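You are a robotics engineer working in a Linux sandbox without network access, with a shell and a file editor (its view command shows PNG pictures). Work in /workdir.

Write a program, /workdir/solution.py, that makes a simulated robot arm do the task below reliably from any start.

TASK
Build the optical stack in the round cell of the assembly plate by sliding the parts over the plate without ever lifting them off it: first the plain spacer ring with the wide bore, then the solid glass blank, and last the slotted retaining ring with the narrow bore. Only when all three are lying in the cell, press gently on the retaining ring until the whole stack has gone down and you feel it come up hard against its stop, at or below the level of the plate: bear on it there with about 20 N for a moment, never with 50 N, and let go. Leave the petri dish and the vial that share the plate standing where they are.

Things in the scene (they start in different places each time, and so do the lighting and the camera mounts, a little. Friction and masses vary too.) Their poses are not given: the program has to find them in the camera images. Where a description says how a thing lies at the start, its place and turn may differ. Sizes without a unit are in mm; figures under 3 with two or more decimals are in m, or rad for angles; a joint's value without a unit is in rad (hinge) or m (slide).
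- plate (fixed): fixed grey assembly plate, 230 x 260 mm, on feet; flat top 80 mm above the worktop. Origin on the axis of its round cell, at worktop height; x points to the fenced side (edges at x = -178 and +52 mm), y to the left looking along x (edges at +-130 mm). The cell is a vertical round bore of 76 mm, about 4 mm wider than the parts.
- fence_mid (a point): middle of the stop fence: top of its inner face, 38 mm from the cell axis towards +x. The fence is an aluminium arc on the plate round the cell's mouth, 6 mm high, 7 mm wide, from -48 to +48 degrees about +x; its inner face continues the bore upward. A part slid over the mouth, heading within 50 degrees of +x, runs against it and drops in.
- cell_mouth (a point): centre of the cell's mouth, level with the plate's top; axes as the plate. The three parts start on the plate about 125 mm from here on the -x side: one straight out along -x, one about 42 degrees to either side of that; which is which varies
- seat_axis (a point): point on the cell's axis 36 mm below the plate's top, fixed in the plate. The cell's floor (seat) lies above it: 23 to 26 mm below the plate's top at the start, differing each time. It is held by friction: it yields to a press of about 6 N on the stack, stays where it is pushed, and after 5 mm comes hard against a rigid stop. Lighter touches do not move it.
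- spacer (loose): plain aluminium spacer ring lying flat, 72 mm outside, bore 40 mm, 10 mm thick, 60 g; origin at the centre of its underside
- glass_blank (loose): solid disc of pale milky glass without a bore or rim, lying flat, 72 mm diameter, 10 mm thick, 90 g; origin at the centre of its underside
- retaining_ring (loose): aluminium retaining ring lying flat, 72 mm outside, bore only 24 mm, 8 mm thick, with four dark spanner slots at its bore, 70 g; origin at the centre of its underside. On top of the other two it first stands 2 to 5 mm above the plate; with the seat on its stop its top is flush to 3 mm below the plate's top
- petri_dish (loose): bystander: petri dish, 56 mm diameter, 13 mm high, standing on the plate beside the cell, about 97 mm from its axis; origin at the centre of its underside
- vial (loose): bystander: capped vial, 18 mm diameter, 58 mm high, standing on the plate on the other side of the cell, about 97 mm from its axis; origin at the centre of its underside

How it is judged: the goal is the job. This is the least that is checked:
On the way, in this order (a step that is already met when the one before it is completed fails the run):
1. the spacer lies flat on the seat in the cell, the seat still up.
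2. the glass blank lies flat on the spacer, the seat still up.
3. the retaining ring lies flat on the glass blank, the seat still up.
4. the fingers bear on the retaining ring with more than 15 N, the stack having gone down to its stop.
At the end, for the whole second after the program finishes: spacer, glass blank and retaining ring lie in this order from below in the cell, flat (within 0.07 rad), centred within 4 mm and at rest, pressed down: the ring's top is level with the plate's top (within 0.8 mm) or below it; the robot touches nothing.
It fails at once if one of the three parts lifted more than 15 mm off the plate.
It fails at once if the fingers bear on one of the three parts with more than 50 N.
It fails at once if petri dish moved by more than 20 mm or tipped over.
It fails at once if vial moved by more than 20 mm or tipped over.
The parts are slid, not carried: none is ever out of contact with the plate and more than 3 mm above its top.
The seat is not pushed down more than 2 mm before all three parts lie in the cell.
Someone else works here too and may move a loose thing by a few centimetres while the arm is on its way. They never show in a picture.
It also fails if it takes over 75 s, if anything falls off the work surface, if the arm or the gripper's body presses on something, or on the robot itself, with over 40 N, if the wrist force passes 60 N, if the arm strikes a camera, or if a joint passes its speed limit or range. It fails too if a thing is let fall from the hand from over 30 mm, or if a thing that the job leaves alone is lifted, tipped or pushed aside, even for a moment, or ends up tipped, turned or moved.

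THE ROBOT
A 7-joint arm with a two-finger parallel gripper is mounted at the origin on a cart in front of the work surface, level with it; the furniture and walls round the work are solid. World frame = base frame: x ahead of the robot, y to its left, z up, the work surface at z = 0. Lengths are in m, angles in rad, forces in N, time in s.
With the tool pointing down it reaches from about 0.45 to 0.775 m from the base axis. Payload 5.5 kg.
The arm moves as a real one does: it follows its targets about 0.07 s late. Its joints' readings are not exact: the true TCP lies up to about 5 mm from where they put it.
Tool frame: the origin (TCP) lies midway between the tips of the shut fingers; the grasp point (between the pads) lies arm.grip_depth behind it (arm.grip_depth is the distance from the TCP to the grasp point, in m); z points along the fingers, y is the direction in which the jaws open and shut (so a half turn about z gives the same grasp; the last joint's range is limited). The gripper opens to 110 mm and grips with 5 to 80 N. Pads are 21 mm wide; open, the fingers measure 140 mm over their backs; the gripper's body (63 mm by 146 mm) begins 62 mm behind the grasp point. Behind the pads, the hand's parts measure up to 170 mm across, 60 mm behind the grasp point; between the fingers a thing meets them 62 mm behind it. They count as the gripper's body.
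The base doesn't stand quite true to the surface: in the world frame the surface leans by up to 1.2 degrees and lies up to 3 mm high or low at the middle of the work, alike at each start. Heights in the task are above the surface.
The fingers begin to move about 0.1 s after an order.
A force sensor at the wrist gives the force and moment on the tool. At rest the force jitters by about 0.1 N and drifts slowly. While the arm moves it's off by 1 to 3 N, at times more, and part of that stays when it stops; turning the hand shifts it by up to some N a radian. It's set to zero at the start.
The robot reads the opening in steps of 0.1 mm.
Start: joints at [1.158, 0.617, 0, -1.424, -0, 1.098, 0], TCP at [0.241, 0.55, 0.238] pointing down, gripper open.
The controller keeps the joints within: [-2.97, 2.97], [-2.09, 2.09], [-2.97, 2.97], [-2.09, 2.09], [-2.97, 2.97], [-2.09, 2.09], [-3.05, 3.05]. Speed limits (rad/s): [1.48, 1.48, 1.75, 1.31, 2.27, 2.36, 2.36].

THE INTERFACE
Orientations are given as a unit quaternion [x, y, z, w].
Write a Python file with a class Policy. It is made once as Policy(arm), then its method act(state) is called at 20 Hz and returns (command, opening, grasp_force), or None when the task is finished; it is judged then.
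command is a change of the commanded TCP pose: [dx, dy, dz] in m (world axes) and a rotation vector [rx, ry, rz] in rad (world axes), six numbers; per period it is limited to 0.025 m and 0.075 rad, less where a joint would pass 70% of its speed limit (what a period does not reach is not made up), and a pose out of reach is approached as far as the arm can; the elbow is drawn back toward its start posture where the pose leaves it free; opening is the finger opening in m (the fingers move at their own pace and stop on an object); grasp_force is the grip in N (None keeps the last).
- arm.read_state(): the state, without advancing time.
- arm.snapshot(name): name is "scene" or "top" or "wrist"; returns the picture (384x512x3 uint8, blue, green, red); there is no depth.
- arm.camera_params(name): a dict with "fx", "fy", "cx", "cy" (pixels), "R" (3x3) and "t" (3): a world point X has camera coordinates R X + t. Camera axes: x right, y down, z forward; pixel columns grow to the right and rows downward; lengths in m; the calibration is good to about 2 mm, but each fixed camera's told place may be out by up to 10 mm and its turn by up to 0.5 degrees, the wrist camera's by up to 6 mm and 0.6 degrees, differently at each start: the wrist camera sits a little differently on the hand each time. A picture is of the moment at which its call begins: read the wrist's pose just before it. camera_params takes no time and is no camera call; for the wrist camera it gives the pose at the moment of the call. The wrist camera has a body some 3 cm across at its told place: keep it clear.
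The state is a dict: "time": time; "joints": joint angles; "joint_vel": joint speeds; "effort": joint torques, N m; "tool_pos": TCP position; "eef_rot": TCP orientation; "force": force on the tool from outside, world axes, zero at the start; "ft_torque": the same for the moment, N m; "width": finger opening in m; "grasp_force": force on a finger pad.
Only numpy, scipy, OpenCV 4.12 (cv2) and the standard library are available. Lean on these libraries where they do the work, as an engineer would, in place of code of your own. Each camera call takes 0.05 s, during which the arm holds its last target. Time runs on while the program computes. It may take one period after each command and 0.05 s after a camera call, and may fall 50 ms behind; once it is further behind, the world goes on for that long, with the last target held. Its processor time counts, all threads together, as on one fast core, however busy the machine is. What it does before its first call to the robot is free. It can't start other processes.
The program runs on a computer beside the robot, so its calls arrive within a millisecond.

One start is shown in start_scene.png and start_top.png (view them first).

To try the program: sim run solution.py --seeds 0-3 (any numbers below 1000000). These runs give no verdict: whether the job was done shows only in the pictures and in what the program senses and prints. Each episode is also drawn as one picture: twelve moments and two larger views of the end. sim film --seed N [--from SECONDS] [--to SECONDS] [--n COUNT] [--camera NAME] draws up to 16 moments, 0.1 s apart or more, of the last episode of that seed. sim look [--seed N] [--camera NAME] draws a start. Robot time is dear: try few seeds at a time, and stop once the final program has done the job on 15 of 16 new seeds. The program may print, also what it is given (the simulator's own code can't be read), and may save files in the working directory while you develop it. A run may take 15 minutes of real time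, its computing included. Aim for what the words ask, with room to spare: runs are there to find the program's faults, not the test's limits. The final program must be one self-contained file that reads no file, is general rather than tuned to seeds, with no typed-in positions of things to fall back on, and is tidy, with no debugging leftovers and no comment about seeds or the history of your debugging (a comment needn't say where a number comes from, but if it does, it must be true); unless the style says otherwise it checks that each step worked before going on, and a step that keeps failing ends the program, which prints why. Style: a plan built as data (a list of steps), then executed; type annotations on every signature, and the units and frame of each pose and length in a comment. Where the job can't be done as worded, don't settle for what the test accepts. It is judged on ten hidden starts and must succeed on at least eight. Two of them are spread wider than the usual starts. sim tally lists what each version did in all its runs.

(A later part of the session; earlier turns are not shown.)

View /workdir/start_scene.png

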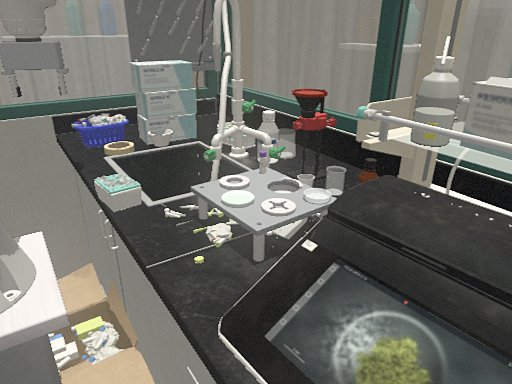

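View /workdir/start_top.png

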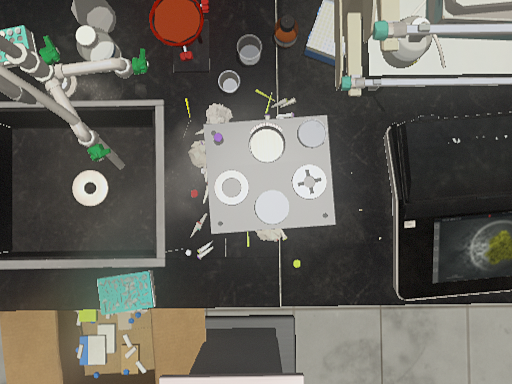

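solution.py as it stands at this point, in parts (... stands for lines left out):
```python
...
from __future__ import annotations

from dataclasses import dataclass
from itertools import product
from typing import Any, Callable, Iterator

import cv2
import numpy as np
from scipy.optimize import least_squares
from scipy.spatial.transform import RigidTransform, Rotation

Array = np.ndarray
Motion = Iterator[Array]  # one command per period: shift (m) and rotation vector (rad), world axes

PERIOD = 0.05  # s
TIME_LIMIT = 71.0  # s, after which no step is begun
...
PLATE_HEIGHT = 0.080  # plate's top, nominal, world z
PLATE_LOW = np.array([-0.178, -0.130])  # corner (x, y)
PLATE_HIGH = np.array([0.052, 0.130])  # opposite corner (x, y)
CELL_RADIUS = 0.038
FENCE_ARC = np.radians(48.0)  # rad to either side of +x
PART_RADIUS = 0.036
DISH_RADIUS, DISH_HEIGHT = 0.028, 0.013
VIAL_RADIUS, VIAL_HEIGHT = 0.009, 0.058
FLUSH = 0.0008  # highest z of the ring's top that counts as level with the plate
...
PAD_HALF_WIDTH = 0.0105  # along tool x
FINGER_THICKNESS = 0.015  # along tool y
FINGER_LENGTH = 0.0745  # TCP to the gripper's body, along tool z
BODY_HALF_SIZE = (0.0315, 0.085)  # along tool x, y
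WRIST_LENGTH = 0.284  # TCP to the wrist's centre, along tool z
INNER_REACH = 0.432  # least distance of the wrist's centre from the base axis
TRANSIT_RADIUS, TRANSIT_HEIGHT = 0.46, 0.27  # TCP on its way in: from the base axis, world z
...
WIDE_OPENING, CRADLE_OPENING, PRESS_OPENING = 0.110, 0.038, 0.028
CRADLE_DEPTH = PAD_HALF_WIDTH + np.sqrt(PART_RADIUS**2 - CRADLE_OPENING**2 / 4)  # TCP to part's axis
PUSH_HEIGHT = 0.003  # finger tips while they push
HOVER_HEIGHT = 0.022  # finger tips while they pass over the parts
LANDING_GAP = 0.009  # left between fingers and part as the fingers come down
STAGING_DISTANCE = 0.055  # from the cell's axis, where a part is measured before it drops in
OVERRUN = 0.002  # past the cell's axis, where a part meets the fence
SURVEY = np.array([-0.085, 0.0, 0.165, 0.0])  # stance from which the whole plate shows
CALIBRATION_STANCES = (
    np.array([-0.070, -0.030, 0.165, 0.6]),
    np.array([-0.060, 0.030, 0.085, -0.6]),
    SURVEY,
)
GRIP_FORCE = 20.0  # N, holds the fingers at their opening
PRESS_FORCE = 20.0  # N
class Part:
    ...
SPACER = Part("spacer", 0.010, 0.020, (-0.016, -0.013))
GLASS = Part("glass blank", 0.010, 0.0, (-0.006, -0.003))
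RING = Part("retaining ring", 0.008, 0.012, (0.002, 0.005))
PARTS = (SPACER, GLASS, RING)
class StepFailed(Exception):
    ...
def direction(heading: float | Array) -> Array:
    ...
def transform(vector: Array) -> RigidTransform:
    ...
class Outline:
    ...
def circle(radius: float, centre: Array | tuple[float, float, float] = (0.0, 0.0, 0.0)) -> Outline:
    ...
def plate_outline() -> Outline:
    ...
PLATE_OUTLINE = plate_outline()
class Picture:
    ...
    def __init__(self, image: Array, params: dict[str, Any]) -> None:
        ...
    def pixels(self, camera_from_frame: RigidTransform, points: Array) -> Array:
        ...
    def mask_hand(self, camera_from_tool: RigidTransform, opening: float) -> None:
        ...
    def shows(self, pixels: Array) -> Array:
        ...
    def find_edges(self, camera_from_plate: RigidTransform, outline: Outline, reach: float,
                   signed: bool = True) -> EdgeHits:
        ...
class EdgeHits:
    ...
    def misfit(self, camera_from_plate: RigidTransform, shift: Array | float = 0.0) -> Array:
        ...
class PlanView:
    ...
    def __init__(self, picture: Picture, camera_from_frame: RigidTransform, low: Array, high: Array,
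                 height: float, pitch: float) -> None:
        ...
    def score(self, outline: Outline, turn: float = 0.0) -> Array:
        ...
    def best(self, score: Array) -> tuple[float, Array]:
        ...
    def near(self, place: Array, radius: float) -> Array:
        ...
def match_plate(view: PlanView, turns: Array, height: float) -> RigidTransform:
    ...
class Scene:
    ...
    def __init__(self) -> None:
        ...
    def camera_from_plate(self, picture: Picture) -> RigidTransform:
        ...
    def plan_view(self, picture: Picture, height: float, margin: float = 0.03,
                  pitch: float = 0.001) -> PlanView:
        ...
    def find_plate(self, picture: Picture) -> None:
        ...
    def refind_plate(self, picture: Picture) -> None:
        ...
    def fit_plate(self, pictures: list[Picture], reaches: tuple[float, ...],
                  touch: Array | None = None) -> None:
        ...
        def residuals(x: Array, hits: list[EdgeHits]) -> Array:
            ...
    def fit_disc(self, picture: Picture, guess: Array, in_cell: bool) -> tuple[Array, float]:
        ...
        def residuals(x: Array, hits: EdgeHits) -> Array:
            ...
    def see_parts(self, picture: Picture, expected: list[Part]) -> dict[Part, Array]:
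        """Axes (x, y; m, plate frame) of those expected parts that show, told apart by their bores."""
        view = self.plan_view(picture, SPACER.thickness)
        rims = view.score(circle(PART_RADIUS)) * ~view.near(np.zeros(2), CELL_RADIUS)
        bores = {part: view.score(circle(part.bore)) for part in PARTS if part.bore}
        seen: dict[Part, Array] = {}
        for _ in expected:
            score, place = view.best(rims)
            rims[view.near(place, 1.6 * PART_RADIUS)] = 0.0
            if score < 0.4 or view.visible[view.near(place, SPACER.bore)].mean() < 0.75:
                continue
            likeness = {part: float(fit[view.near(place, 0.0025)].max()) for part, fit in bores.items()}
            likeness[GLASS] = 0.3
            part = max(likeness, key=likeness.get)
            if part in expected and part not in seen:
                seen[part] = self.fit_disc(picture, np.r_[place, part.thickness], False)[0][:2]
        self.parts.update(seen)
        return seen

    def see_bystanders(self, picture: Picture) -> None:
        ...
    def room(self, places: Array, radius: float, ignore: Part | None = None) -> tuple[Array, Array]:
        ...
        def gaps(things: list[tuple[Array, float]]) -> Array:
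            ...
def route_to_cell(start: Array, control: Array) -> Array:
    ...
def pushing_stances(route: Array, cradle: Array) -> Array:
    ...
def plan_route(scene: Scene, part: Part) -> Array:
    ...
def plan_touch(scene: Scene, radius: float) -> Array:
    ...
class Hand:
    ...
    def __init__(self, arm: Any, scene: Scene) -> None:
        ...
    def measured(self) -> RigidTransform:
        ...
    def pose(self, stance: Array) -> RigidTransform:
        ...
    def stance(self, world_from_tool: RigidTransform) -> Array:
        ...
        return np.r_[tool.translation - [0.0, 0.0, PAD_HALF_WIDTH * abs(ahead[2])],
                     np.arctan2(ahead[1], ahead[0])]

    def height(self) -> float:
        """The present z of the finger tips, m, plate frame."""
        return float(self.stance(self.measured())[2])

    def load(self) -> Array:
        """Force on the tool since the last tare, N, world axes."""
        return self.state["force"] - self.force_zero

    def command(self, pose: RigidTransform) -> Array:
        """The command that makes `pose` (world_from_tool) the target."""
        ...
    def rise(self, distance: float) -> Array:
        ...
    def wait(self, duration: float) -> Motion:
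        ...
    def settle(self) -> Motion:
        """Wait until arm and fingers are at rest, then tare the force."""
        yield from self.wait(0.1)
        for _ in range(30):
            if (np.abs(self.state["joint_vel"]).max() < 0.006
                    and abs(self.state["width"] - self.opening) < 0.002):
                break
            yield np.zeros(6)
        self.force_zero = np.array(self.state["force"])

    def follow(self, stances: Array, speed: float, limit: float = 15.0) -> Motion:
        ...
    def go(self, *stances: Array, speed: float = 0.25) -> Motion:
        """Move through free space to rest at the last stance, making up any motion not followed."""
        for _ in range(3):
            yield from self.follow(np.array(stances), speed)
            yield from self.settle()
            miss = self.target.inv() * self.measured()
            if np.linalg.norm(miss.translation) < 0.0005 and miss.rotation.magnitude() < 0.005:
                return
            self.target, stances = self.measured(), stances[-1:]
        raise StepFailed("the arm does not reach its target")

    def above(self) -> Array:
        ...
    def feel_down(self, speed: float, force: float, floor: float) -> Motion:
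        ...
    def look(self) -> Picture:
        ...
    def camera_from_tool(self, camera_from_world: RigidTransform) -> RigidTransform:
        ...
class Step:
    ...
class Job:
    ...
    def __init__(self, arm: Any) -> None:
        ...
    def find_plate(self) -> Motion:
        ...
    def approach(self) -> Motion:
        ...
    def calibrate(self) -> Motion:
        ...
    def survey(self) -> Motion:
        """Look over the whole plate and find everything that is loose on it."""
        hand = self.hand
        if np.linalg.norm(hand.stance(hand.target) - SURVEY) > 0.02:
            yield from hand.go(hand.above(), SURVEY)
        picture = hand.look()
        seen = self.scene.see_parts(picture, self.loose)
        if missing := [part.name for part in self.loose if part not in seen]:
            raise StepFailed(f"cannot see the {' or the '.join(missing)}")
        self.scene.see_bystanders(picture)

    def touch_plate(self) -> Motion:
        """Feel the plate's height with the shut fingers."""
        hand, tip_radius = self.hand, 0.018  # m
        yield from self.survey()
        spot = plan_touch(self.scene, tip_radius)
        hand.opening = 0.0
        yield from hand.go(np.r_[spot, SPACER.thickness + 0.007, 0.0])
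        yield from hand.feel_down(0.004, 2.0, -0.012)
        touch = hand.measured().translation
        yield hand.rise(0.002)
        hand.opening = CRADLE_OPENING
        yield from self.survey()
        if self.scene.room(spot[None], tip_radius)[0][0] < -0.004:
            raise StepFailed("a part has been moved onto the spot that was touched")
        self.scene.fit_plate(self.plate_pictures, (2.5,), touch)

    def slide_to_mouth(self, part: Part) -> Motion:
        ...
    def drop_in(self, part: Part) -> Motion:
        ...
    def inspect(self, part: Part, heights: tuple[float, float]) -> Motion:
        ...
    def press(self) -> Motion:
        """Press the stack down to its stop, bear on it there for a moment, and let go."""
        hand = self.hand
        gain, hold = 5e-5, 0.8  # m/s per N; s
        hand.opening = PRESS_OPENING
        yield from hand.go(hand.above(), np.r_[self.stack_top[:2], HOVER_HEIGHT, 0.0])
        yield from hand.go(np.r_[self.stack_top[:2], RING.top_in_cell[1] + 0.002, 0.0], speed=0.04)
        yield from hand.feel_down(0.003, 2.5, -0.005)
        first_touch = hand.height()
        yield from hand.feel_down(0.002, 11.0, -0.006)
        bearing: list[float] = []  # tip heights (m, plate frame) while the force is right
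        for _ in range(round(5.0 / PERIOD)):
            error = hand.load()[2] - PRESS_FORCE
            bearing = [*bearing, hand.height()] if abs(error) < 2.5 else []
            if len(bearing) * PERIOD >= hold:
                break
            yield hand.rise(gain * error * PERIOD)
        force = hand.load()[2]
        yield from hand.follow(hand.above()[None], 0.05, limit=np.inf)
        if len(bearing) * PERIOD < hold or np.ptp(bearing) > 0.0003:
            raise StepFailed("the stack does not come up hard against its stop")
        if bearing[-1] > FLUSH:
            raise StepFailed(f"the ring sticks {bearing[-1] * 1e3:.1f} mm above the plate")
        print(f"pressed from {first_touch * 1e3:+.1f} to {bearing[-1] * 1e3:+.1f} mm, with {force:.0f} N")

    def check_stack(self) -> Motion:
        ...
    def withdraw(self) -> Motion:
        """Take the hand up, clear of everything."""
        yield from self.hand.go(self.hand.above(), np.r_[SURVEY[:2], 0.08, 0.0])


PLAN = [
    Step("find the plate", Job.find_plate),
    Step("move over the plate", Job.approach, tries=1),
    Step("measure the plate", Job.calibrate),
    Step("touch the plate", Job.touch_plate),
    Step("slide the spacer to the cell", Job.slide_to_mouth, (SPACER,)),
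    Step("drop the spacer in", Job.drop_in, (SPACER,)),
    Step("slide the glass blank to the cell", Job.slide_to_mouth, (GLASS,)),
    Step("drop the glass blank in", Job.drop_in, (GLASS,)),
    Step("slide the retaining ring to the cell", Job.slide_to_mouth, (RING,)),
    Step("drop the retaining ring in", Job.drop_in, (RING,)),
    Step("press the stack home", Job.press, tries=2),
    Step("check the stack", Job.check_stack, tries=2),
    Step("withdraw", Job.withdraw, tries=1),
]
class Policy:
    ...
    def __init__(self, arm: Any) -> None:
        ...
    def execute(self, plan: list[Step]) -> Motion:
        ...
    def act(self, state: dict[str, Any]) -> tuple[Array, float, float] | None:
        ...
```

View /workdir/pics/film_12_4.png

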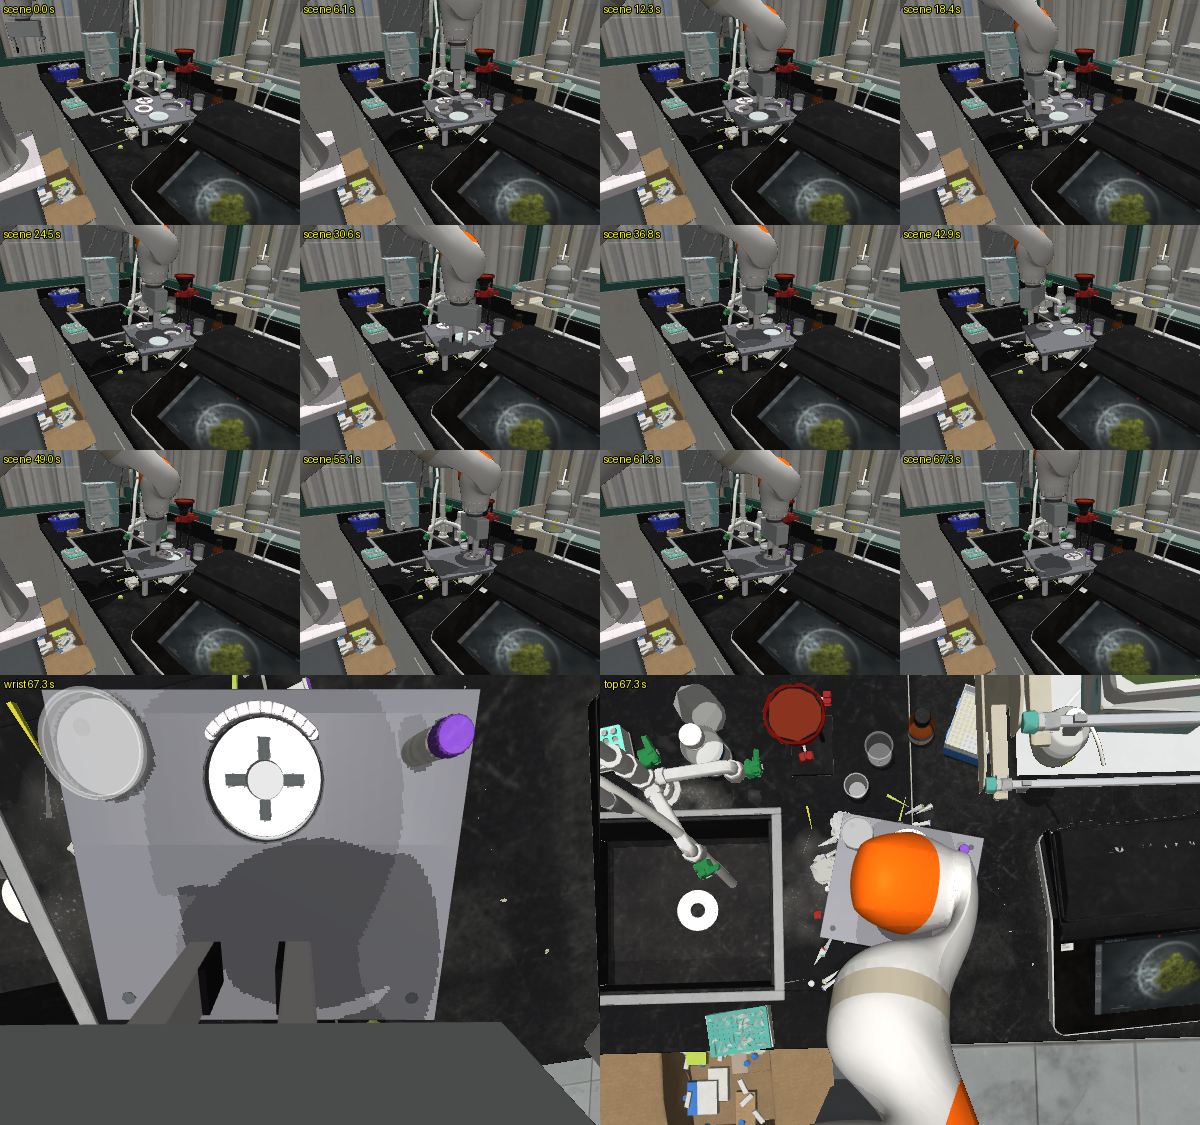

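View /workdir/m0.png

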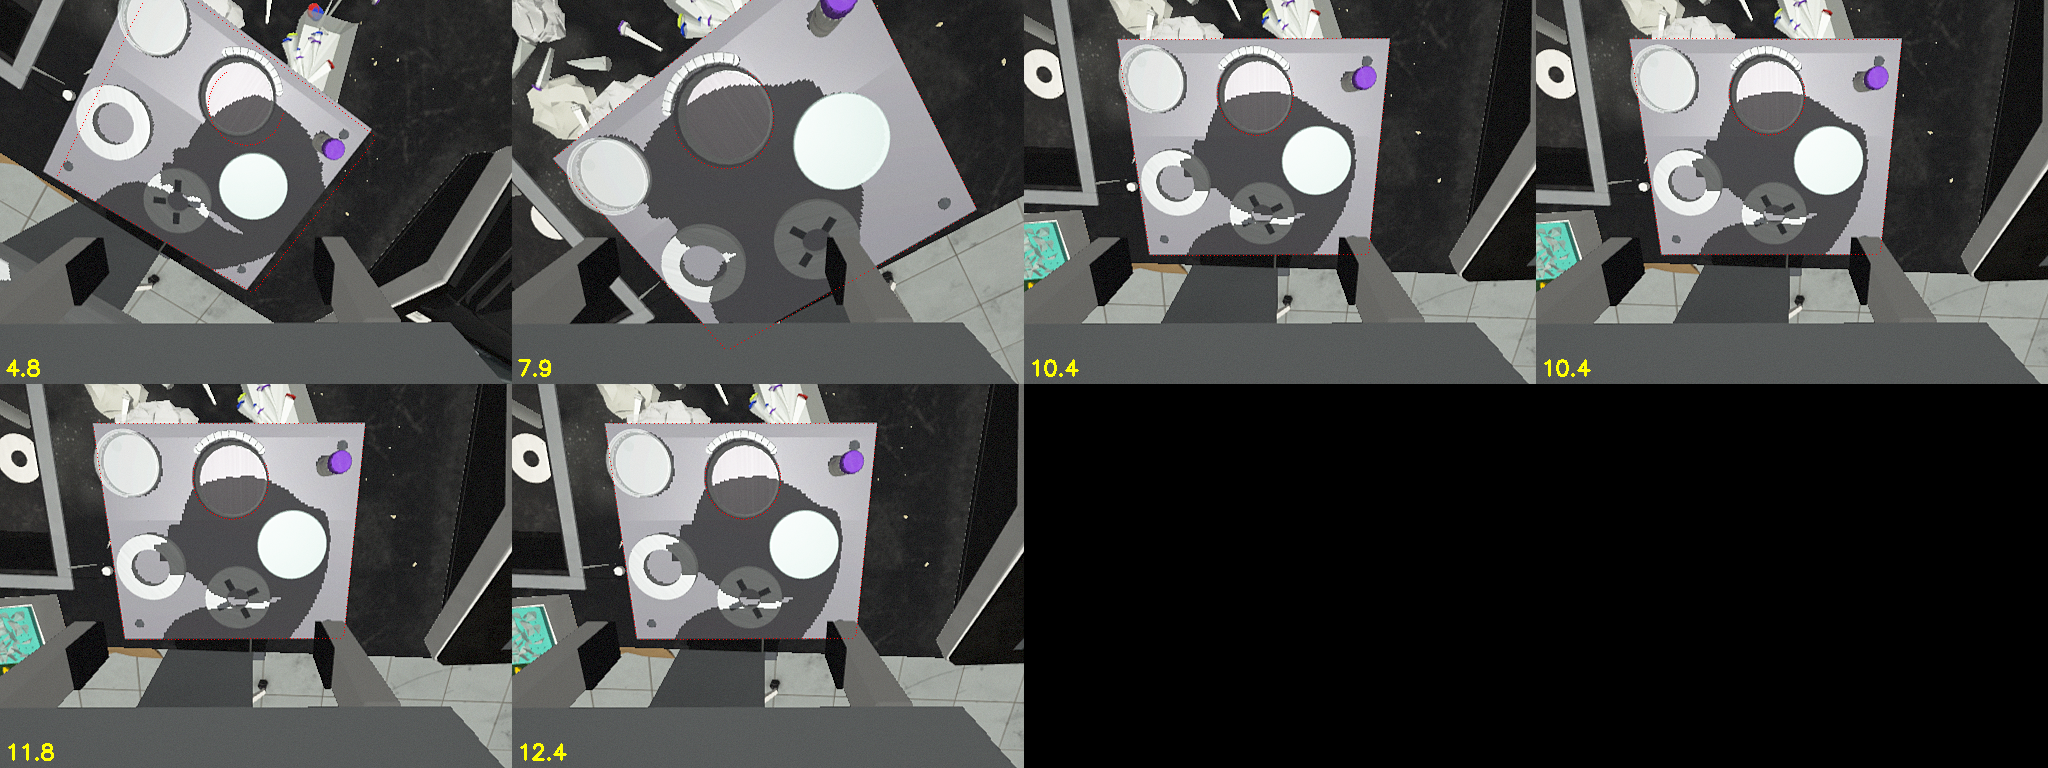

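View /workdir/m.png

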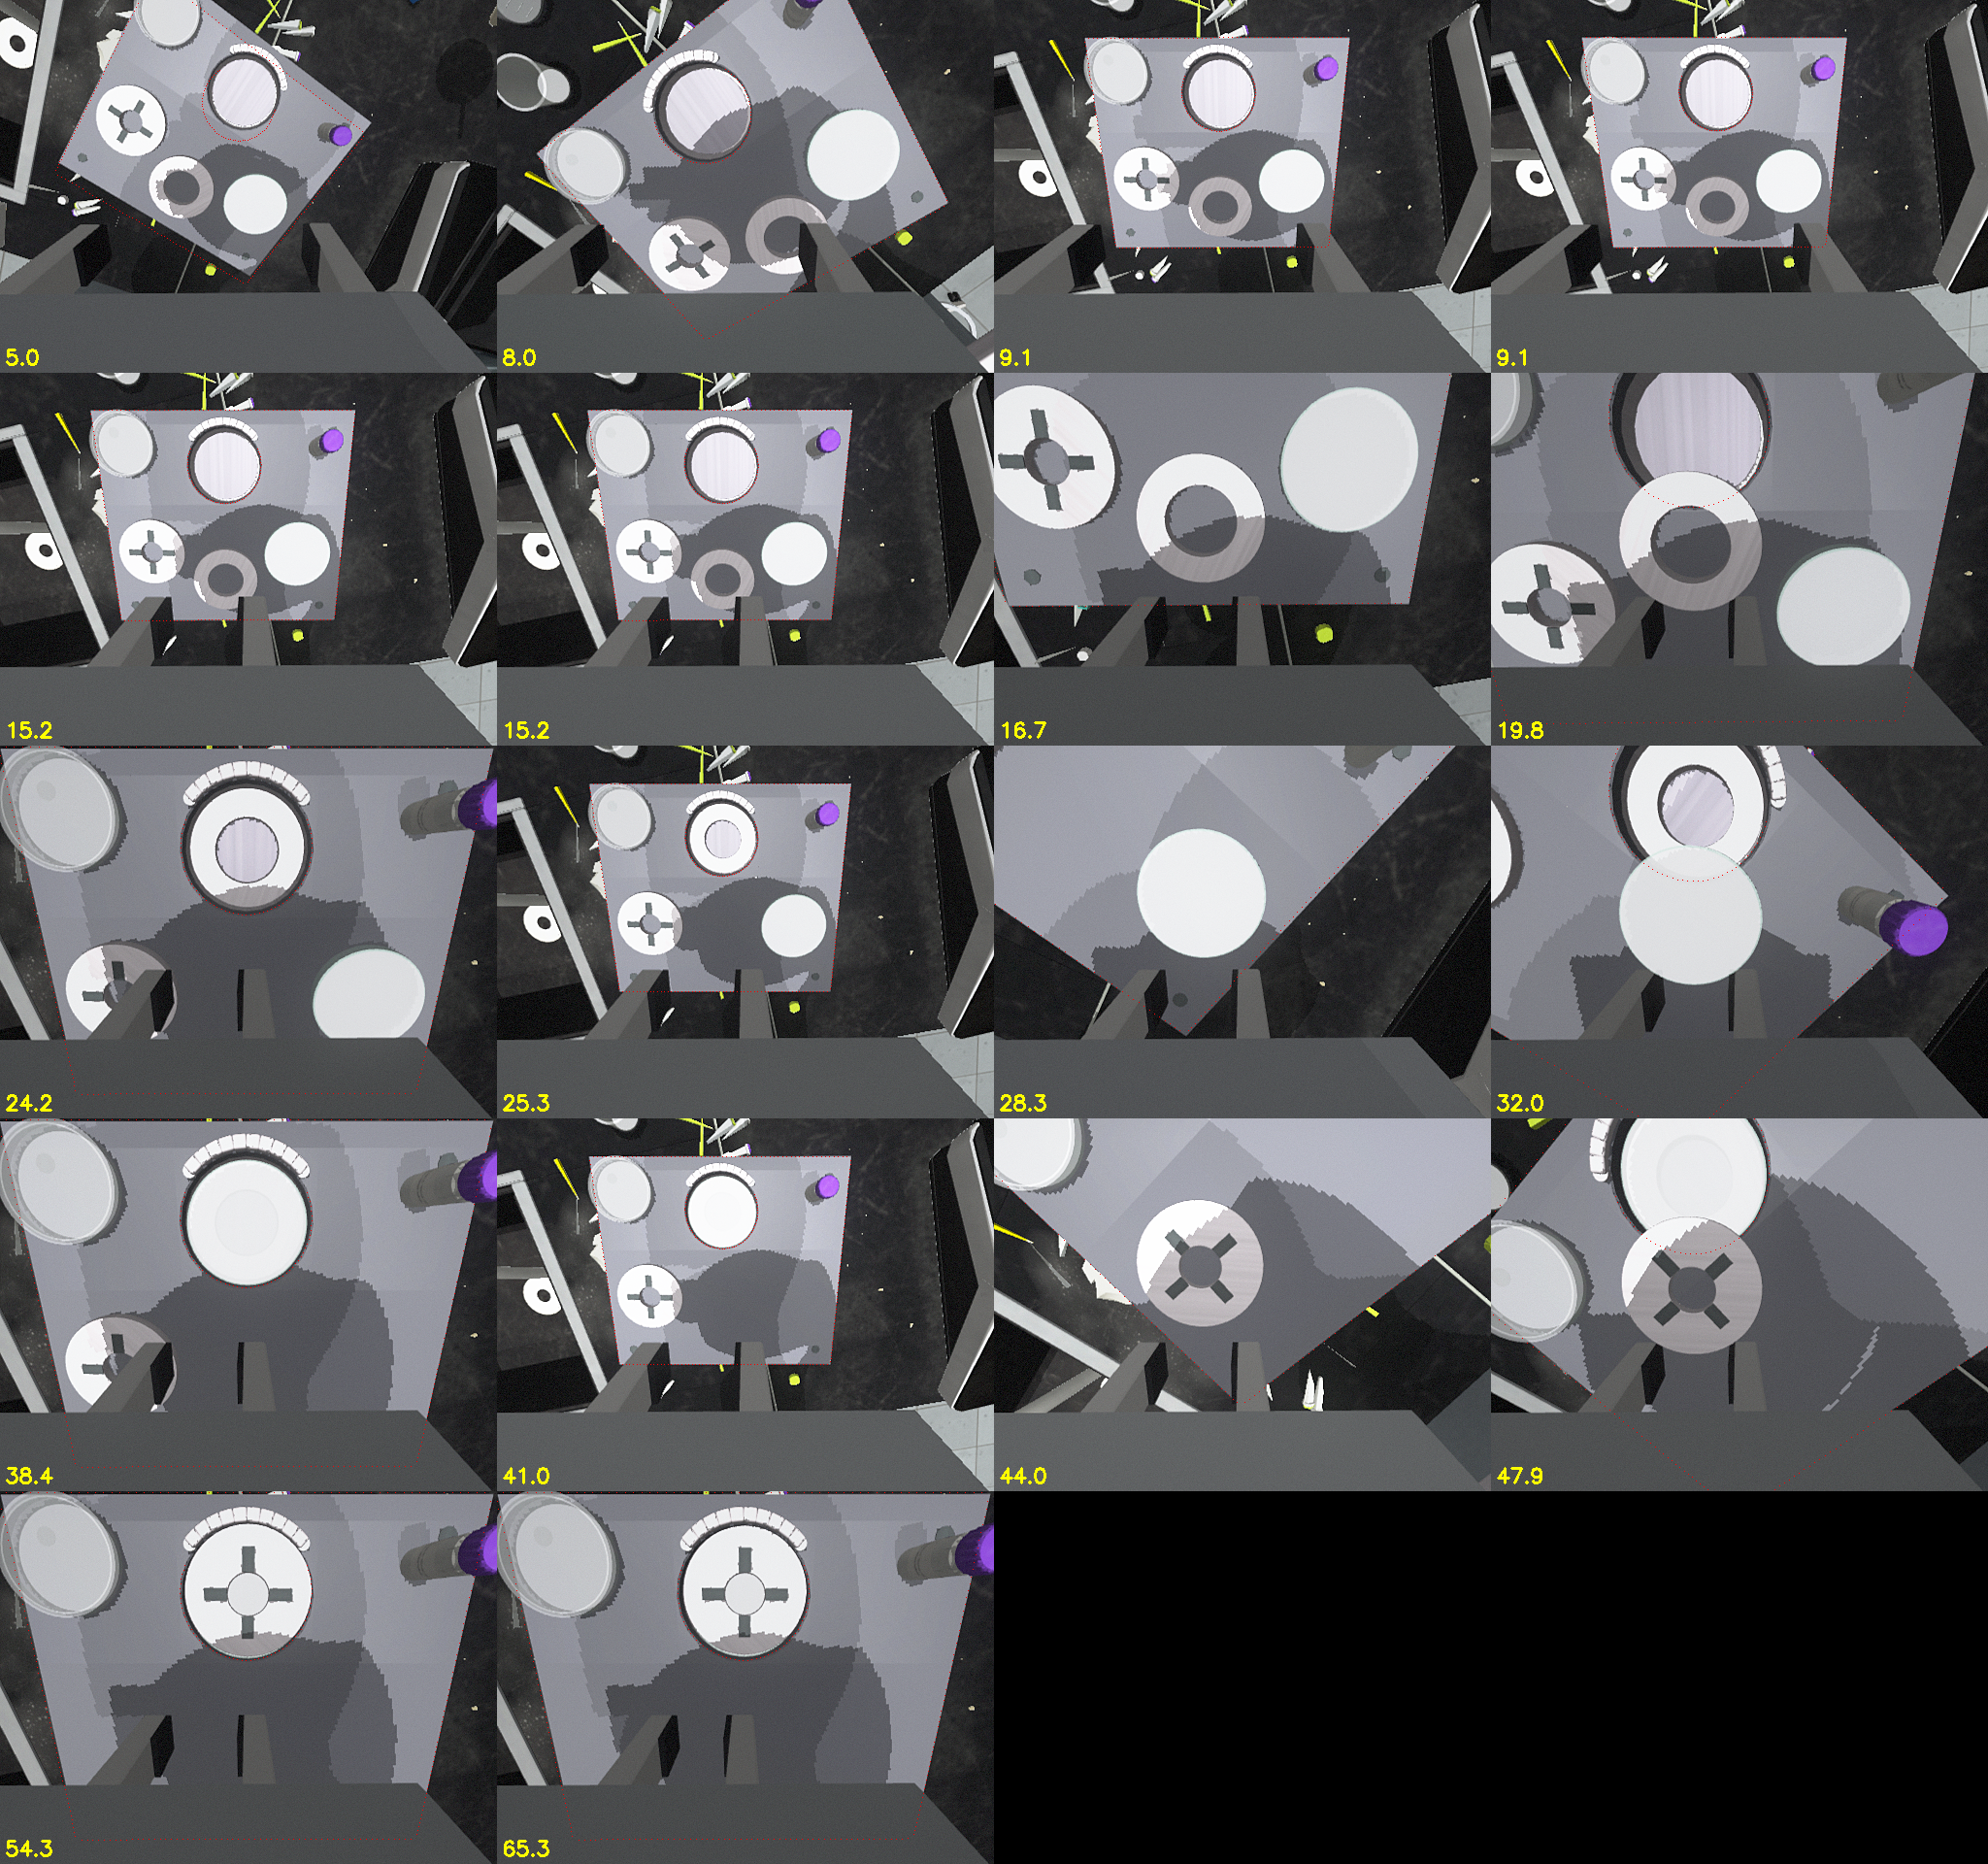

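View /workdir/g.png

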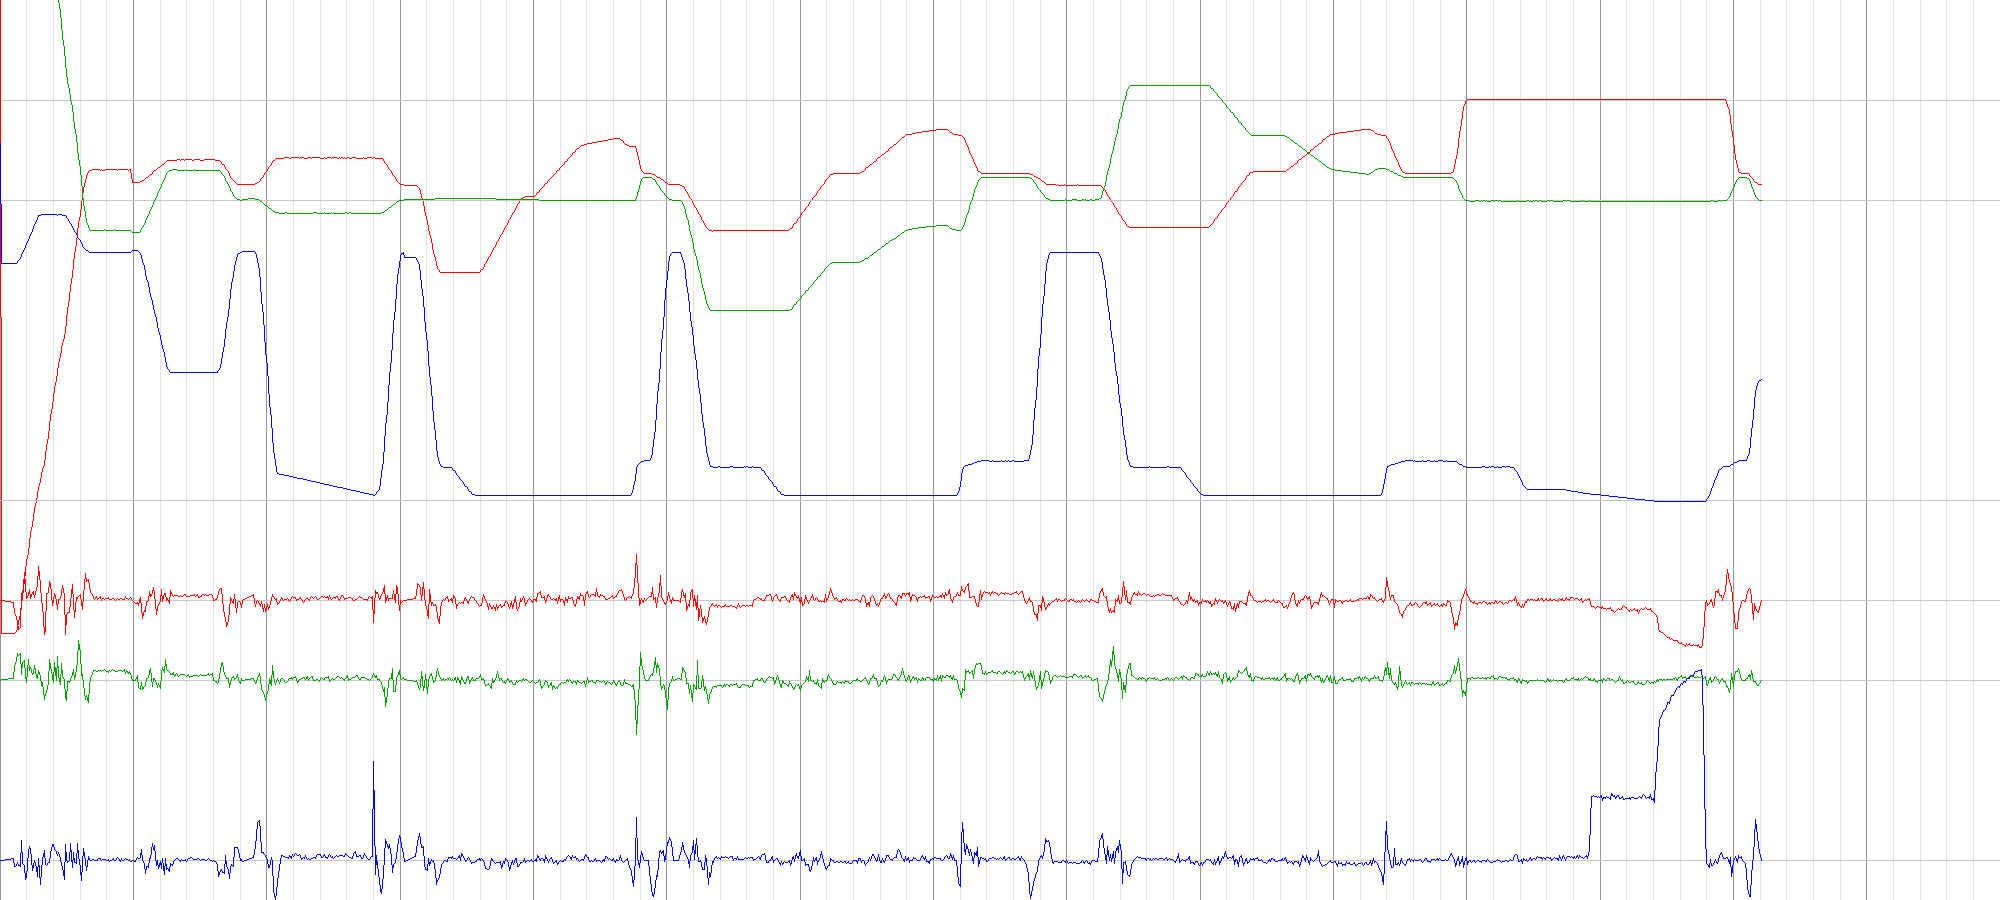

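```bash
cd /workdir; python3 - <<'E'
s=open('solution.py').read()
def rep(a,b):
    global s
    assert s.count(a)==1,a
    s=s.replace(a,b)
rep("import least_squares","import least_squares, linear_sum_assignment")
a=s.index("        bores = {part"); b=s.index("        self.parts.update(seen)")
s=s[:a]+'''        places = []
        for _ in expected:
            score, place = view.best(rims)
            rims[view.near(place, 1.6 * PART_RADIUS)] = 0.0
            if score > 0.4 and view.visible[view.near(place, SPACER.bore)].mean() > 0.6:
                places.append(place)
        # The sides of the ring's slots cross a circle drawn just outside its bore, so count against it.
        marks = {SPACER: view.score(circle(SPACER.bore)),
                 RING: view.score(circle(RING.bore)) - view.score(circle(RING.bore + 0.005)),
                 GLASS: np.full(rims.shape, 0.25)}
        likeness = np.zeros((len(places), len(expected)))
        for (row, place), (column, part) in product(enumerate(places), enumerate(expected)):
            stayed = part in self.parts and np.linalg.norm(self.parts[part] - place) < PART_RADIUS
            likeness[row, column] = marks[part][view.near(place, 0.002)].max() + 0.1 * stayed
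        seen: dict[Part, Array] = {}
        for row, column in zip(*linear_sum_assignment(likeness, maximize=True)):
            if likeness[row, column] > 0.2:
                part = expected[column]
                seen[part] = self.fit_disc(picture, np.r_[places[row], part.thickness], False)[0][:2]
'''+s[b:]
rep('''        yield from self.wait(0.1)
        for _ in range(30):
            if (np.abs(self.state["joint_vel"]).max() < 0.006
                    and abs(self.state["width"] - self.opening) < 0.002):
                break
''','''        yield from self.wait(0.15)
        for _ in range(20):
            if self.on_target(0.0001) and abs(self.state["width"] - self.opening) < 0.002:
                break
''')
rep('''            miss = self.target.inv() * self.measured()
            if np.linalg.norm(miss.translation) < 0.0005 and miss.rotation.magnitude() < 0.005:
''','''            if self.on_target(0.0005):
''')
rep('''    def load(self)''','''    def on_target(self, tolerance: float) -> bool:
        """Whether the TCP, and the hand 0.1 m from it, are within `tolerance` (m) of the target."""
        miss = self.target.inv() * self.measured()
        return max(np.linalg.norm(miss.translation), 0.1 * miss.rotation.magnitude()) < tolerance

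    def load(self)''')
rep('''SURVEY = np.array([-0.085, 0.0, 0.165, 0.0])  # stance from which the whole plate shows
''','''SURVEY_STANCES = (  # each shows the whole plate, with the hand's shadow falling differently
    np.array([-0.100, 0.0, 0.170, 0.0]),
    np.array([-0.115, 0.050, 0.210, -0.2]),
    np.array([-0.115, -0.020, 0.210, 0.3]),
)
''')
rep("    SURVEY,\n","    SURVEY_STANCES[0],\n")
a=s.index("        if np.linalg.norm(hand.stance(hand.target) - SURVEY)"); b=s.index("    def touch_plate")
s=s[:a]+'''        for stance in SURVEY_STANCES:
            if np.linalg.norm(hand.stance(hand.target) - stance) > 0.02:
                yield from hand.go(hand.above(), stance)
            picture = hand.look()
            seen = self.scene.see_parts(picture, self.loose)
            missing = [part.name for part in self.loose if part not in seen]
            if not missing:
                self.scene.see_bystanders(picture)
                return
        raise StepFailed(f"cannot see the {' or the '.join(missing)}")

'''+s[b:]
rep("np.r_[SURVEY[:2], 0.08, 0.0]","np.r_[SURVEY_STANCES[0][:2], 0.08, 0.0]")
rep("gain, hold = 5e-5, 0.8","gain, hold = 8e-5, 1.0")
open('solution.py','w').write(s)
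E
cat > t3.py <<'E'
import pickle,glob,sys
import solution as S
from solution import *
np.set_printoptions(precision=2,suppress=True,linewidth=200)
o=S.linear_sum_assignment
def w(l,**k): print('   ',[r.round(2).tolist() for r in l]); return o(l,**k)
S.linear_sum_assignment=w
for f in sys.argv[1:]:
    log,pics=pickle.load(open(f,'rb')); print(f)
    for t,im,p,W,M,st in pics[2:9]:
        q=Picture(im,p); s=Scene(); s.world_from_plate=RigidTransform.from_matrix(W); s.mount=RigidTransform.from_matrix(M)
        q.mask_hand(s.mount*q.camera_from_world*RigidTransform.from_components(st['tool_pos'],Rotation.from_quat(st['eef_rot'])),st['width'])
        s.see_parts(q,list(PARTS))
E
python3 t3.py data/r_*; cat solution.py tail.py > dev.py; sim run dev.py --seeds 0-3
```

```text
data/r_548_081.pkl
    [[0.0, 0.25, 0.0], [-0.13, 0.25, 0.51], [0.33, 0.25, -0.26]]
    [[0.0, 0.25, 0.0], [0.85, 0.25, -0.15], [-0.36, 0.25, 0.6]]
    [[0.0, 0.25, 0.0], [0.84, 0.25, -0.14], [-0.38, 0.25, 0.59]]
    [[-0.0, 0.25, 0.0], [0.84, 0.25, -0.16], [-0.31, 0.25, 0.68]]
    [[0.0, 0.25, 0.0], [0.84, 0.25, -0.13], [-0.32, 0.25, 0.71]]
data/r_660_096.pkl
    [[0.0, 0.25, 0.0], [0.65, 0.25, -0.11]]
    [[0.0, 0.25, 0.0], [-0.22, 0.25, 0.96], [0.99, 0.25, -0.32]]
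    [[0.0, 0.25, 0.0], [-0.23, 0.25, 0.96], [0.99, 0.25, -0.34]]
    [[0.0, 0.25, 0.0], [-0.27, 0.25, 0.94], [0.93, 0.25, -0.38]]
    [[0.0, 0.25, 0.0], [-0.27, 0.25, 0.93], [0.9, 0.25, -0.3]]
    [[0.0, 0.25, 0.0], [0.98, 0.25, -0.38], [-0.21, 0.25, 0.98]]
    [[0.98, 0.25, -0.33], [0.0, 0.25, 0.01]]
seed 0: ran (37.42 s, 0.97 s of it while the program computed)
  peaks (forces smoothed over 0.04 s; joint_speed as a share of its limit): {'wrist_N': 6.36, 'joint_speed': 0.49}
  printed:
    6.5 plate [ 658.4 -151.7   84.9] [0.1, -0.33, -13.8] mount [3.1 2.1 0.3] [-0.3 -0.5  0.1]
    6.5 sp[-86.5 -88.9] re[-126.6    6.3] gl[-87.2  88.4]
    14.3 sp[-86.6 -88.8] gl[-87.2  88.3] re[-126.8    6.3]
    14.3 plate [ 658.4 -151.6   82. ] [0.07, -0.32, -13.74] mount [ 3.3  3.  -2.4] [-0.2 -0.5  0.1]
    14.3 sp[-86.6 -88.9] gl[-87.3  88.3] re[-126.8    6.2]
    16.2 sp[-87.8 -91.4] re[-127.9    4.5]
    19.4 cradle [40.5  0.8] head 40.0
    Try 1 to drop the spacer in failed: the spacer does not lie flat in the cell (top at -19.2 mm, 1.3 mm off the axis, 79% of its rim seen).
    Try 2 to drop the spacer in failed: the spacer does not lie flat in the cell (top at -19.3 mm, 1.3 mm off the axis, 78% of its rim seen).
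    Try 3 to drop the spacer in failed: the spacer does not lie flat in the cell (top at -19.4 mm, 1.3 mm off the axis, 76% of its rim seen).
    Stopped: could not drop the spacer in.
    /workdir/data/r_658_151.pkl by [array([17., 96.]), array([ 11., -96.])] q4 -1.84
seed 1: ran (36.38 s, 1.08 s of it while the program computed)
  peaks (forces smoothed over 0.04 s; joint_speed as a share of its limit): {'wrist_N': 8.54, 'joint_speed': 0.49}
  printed:
    6.0 plate [651.2   3.6  82.8] [0.17, -0.06, 12.81] mount [-3.6  1.   0.3] [-0.3 -0.1  0.1]
    6.0 gl[-94.  -78.7] re[-69.8  84.8] sp[-127.1   -6.4]
    13.6 gl[-94.1 -78.8] re[-69.8  84.8] sp[-127.1   -6.5]
    13.6 plate [651.2   3.7  80.7] [0.17, -0.01, 12.85] mount [-3.5  1.7 -1.6] [-0.3 -0.2  0.1]
    13.6 gl[-94.2 -78.9] re[-69.9  84.7] sp[-127.2   -6.5]
    15.2 sp[-128.1   -7.9] gl[-95.2 -79.9]
    18.5 cradle [40.2  0.5] head -8.0
    Try 1 to drop the spacer in failed: the spacer does not lie flat in the cell (top at -18.6 mm, 1.9 mm off the axis, 94% of its rim seen).
    Try 2 to drop the spacer in failed: the spacer does not lie flat in the cell (top at -18.4 mm, 1.9 mm off the axis, 96% of its rim seen).
    Try 3 to drop the spacer in failed: the spacer does not lie flat in the cell (top at -18.5 mm, 2.0 mm off the axis, 97% of its rim seen).
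    Stopped: could not drop the spacer in.
    /workdir/data/r_651_003.pkl by [array([ 16., -98.]), array([13., 96.])] q4 -1.87
seed 2: ran (54.86 s, 1.06 s of it while the program computed)
  peaks (forces smoothed over 0.04 s; joint_speed as a share of its limit): {'wrist_N': 20.41, 'joint_speed': 0.66}
  printed:
    6.3 plate [ 664.8 -122.9   82.1] [-0.41, -0.3, -11.2] mount [2.5 3.5 0.7] [-0.2 -0.2  1. ]
    6.3 sp[-130.8    2.3] gl[-92.6 -80. ] re[-54.8  74.8]
    13.3 gl[-92.6 -80.2] sp[-131.     2.3] re[-54.9  74.7]
    13.3 plate [ 664.9 -122.9   81.7] [-0.45, -0.28, -11.22] mount [2.6 3.5 0.5] [-0.3 -0.3  1. ]
    13.3 gl[-92.6 -80.3] sp[-131.     2.2] re[-54.9  74.6]
    14.9 sp[-131.8    2.7] gl[-93.7 -79.7]
    18.2 cradle [40.3  1. ] head 9.0
    spacer in the cell: top at -15.6 mm, 1.6 mm off the axis, 100% of its rim seen
    24.0 gl[-92.7 -80.2] re[-54.9  74.7]
    25.6 gl[-94.8 -81.7]
    28.7 cradle [40.4  0.4] head 41.0
    glass blank in the cell: top at -4.5 mm, 1.7 mm off the axis, 88% of its rim seen
    34.8 re[-54.9  74.8]
    36.6 re[-54.2  75.6]
    39.2 cradle [40.5  0.8] head -42.0
    retaining ring in the cell: top at +2.9 mm, 0.9 mm off the axis, 100% of its rim seen
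    pressed from +4.3 to -0.8 mm, with 20 N
    retaining ring in the cell: top at -1.8 mm, 0.9 mm off the axis, 100% of its rim seen
    Done after 53.6 s.
    /workdir/data/r_664_122.pkl by [array([ 16., -94.]), array([19., 97.])] q4 -1.85
seed 3: ran (55.45 s, 1.1 s of it while the program computed)
  peaks (forces smoothed over 0.04 s; joint_speed as a share of its limit): {'wrist_N': 19.75, 'joint_speed': 0.51}
  printed:
    6.2 plate [549.  -81.2  85.4] [0.04, -0.19, 1.88] mount [ 1.2 -1.2 -0.4] [-0.3 -0.2 -0.2]
    6.2 gl[-64.6 -62.8] sp[-88.4  86.2] re[-123.7   -5.4]
    14.2 gl[-64.8 -62.8] sp[-88.5  86.1] re[-123.8   -5.4]
    14.2 plate [549.  -81.2  81.4] [0.02, -0.17, 1.84] mount [ 1.5 -0.  -4.2] [-0.2 -0.3 -0.2]
    14.2 gl[-64.8 -62.9] sp[-88.5  86.1] re[-123.8   -5.4]
    16.1 sp[-89.6  86.4] re[-124.6   -4.9]
    19.3 cradle [40.7  0.5] head -39.0
    spacer in the cell: top at -17.9 mm, 1.3 mm off the axis, 100% of its rim seen
    25.4 gl[-64.9 -62.9] re[-123.9   -5.4]
    27.0 gl[-65.2 -65.3] re[-125.1   -6.9]
    29.5 cradle [40.3  0.7] head 38.0
    glass blank in the cell: top at -2.2 mm, 0.5 mm off the axis, 80% of its rim seen
    35.6 re[-123.7   -5.3]
    36.9 re[-124.7   -6.9]
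    40.1 cradle [40.9  0.4] head 2.0
    retaining ring in the cell: top at +1.7 mm, 1.0 mm off the axis, 94% of its rim seen
    pressed from +2.7 to -2.5 mm, with 20 N
    retaining ring in the cell: top at -3.3 mm, 0.9 mm off the axis, 100% of its rim seen
    Done after 54.1 s.
    /workdir/data/r_549_081.pkl by [array([14., 96.]), array([ 11., -92.])] q4 -2.04
seed 0 drawn, picture: /workdir/pics/film_16_0.png
seed 1 drawn, picture: /workdir/pics/film_16_1.png
seed 2 drawn, picture: /workdir/pics/film_16_2.png
seed 3 drawn, picture: /workdir/pics/film_16_3.png
4 run
```

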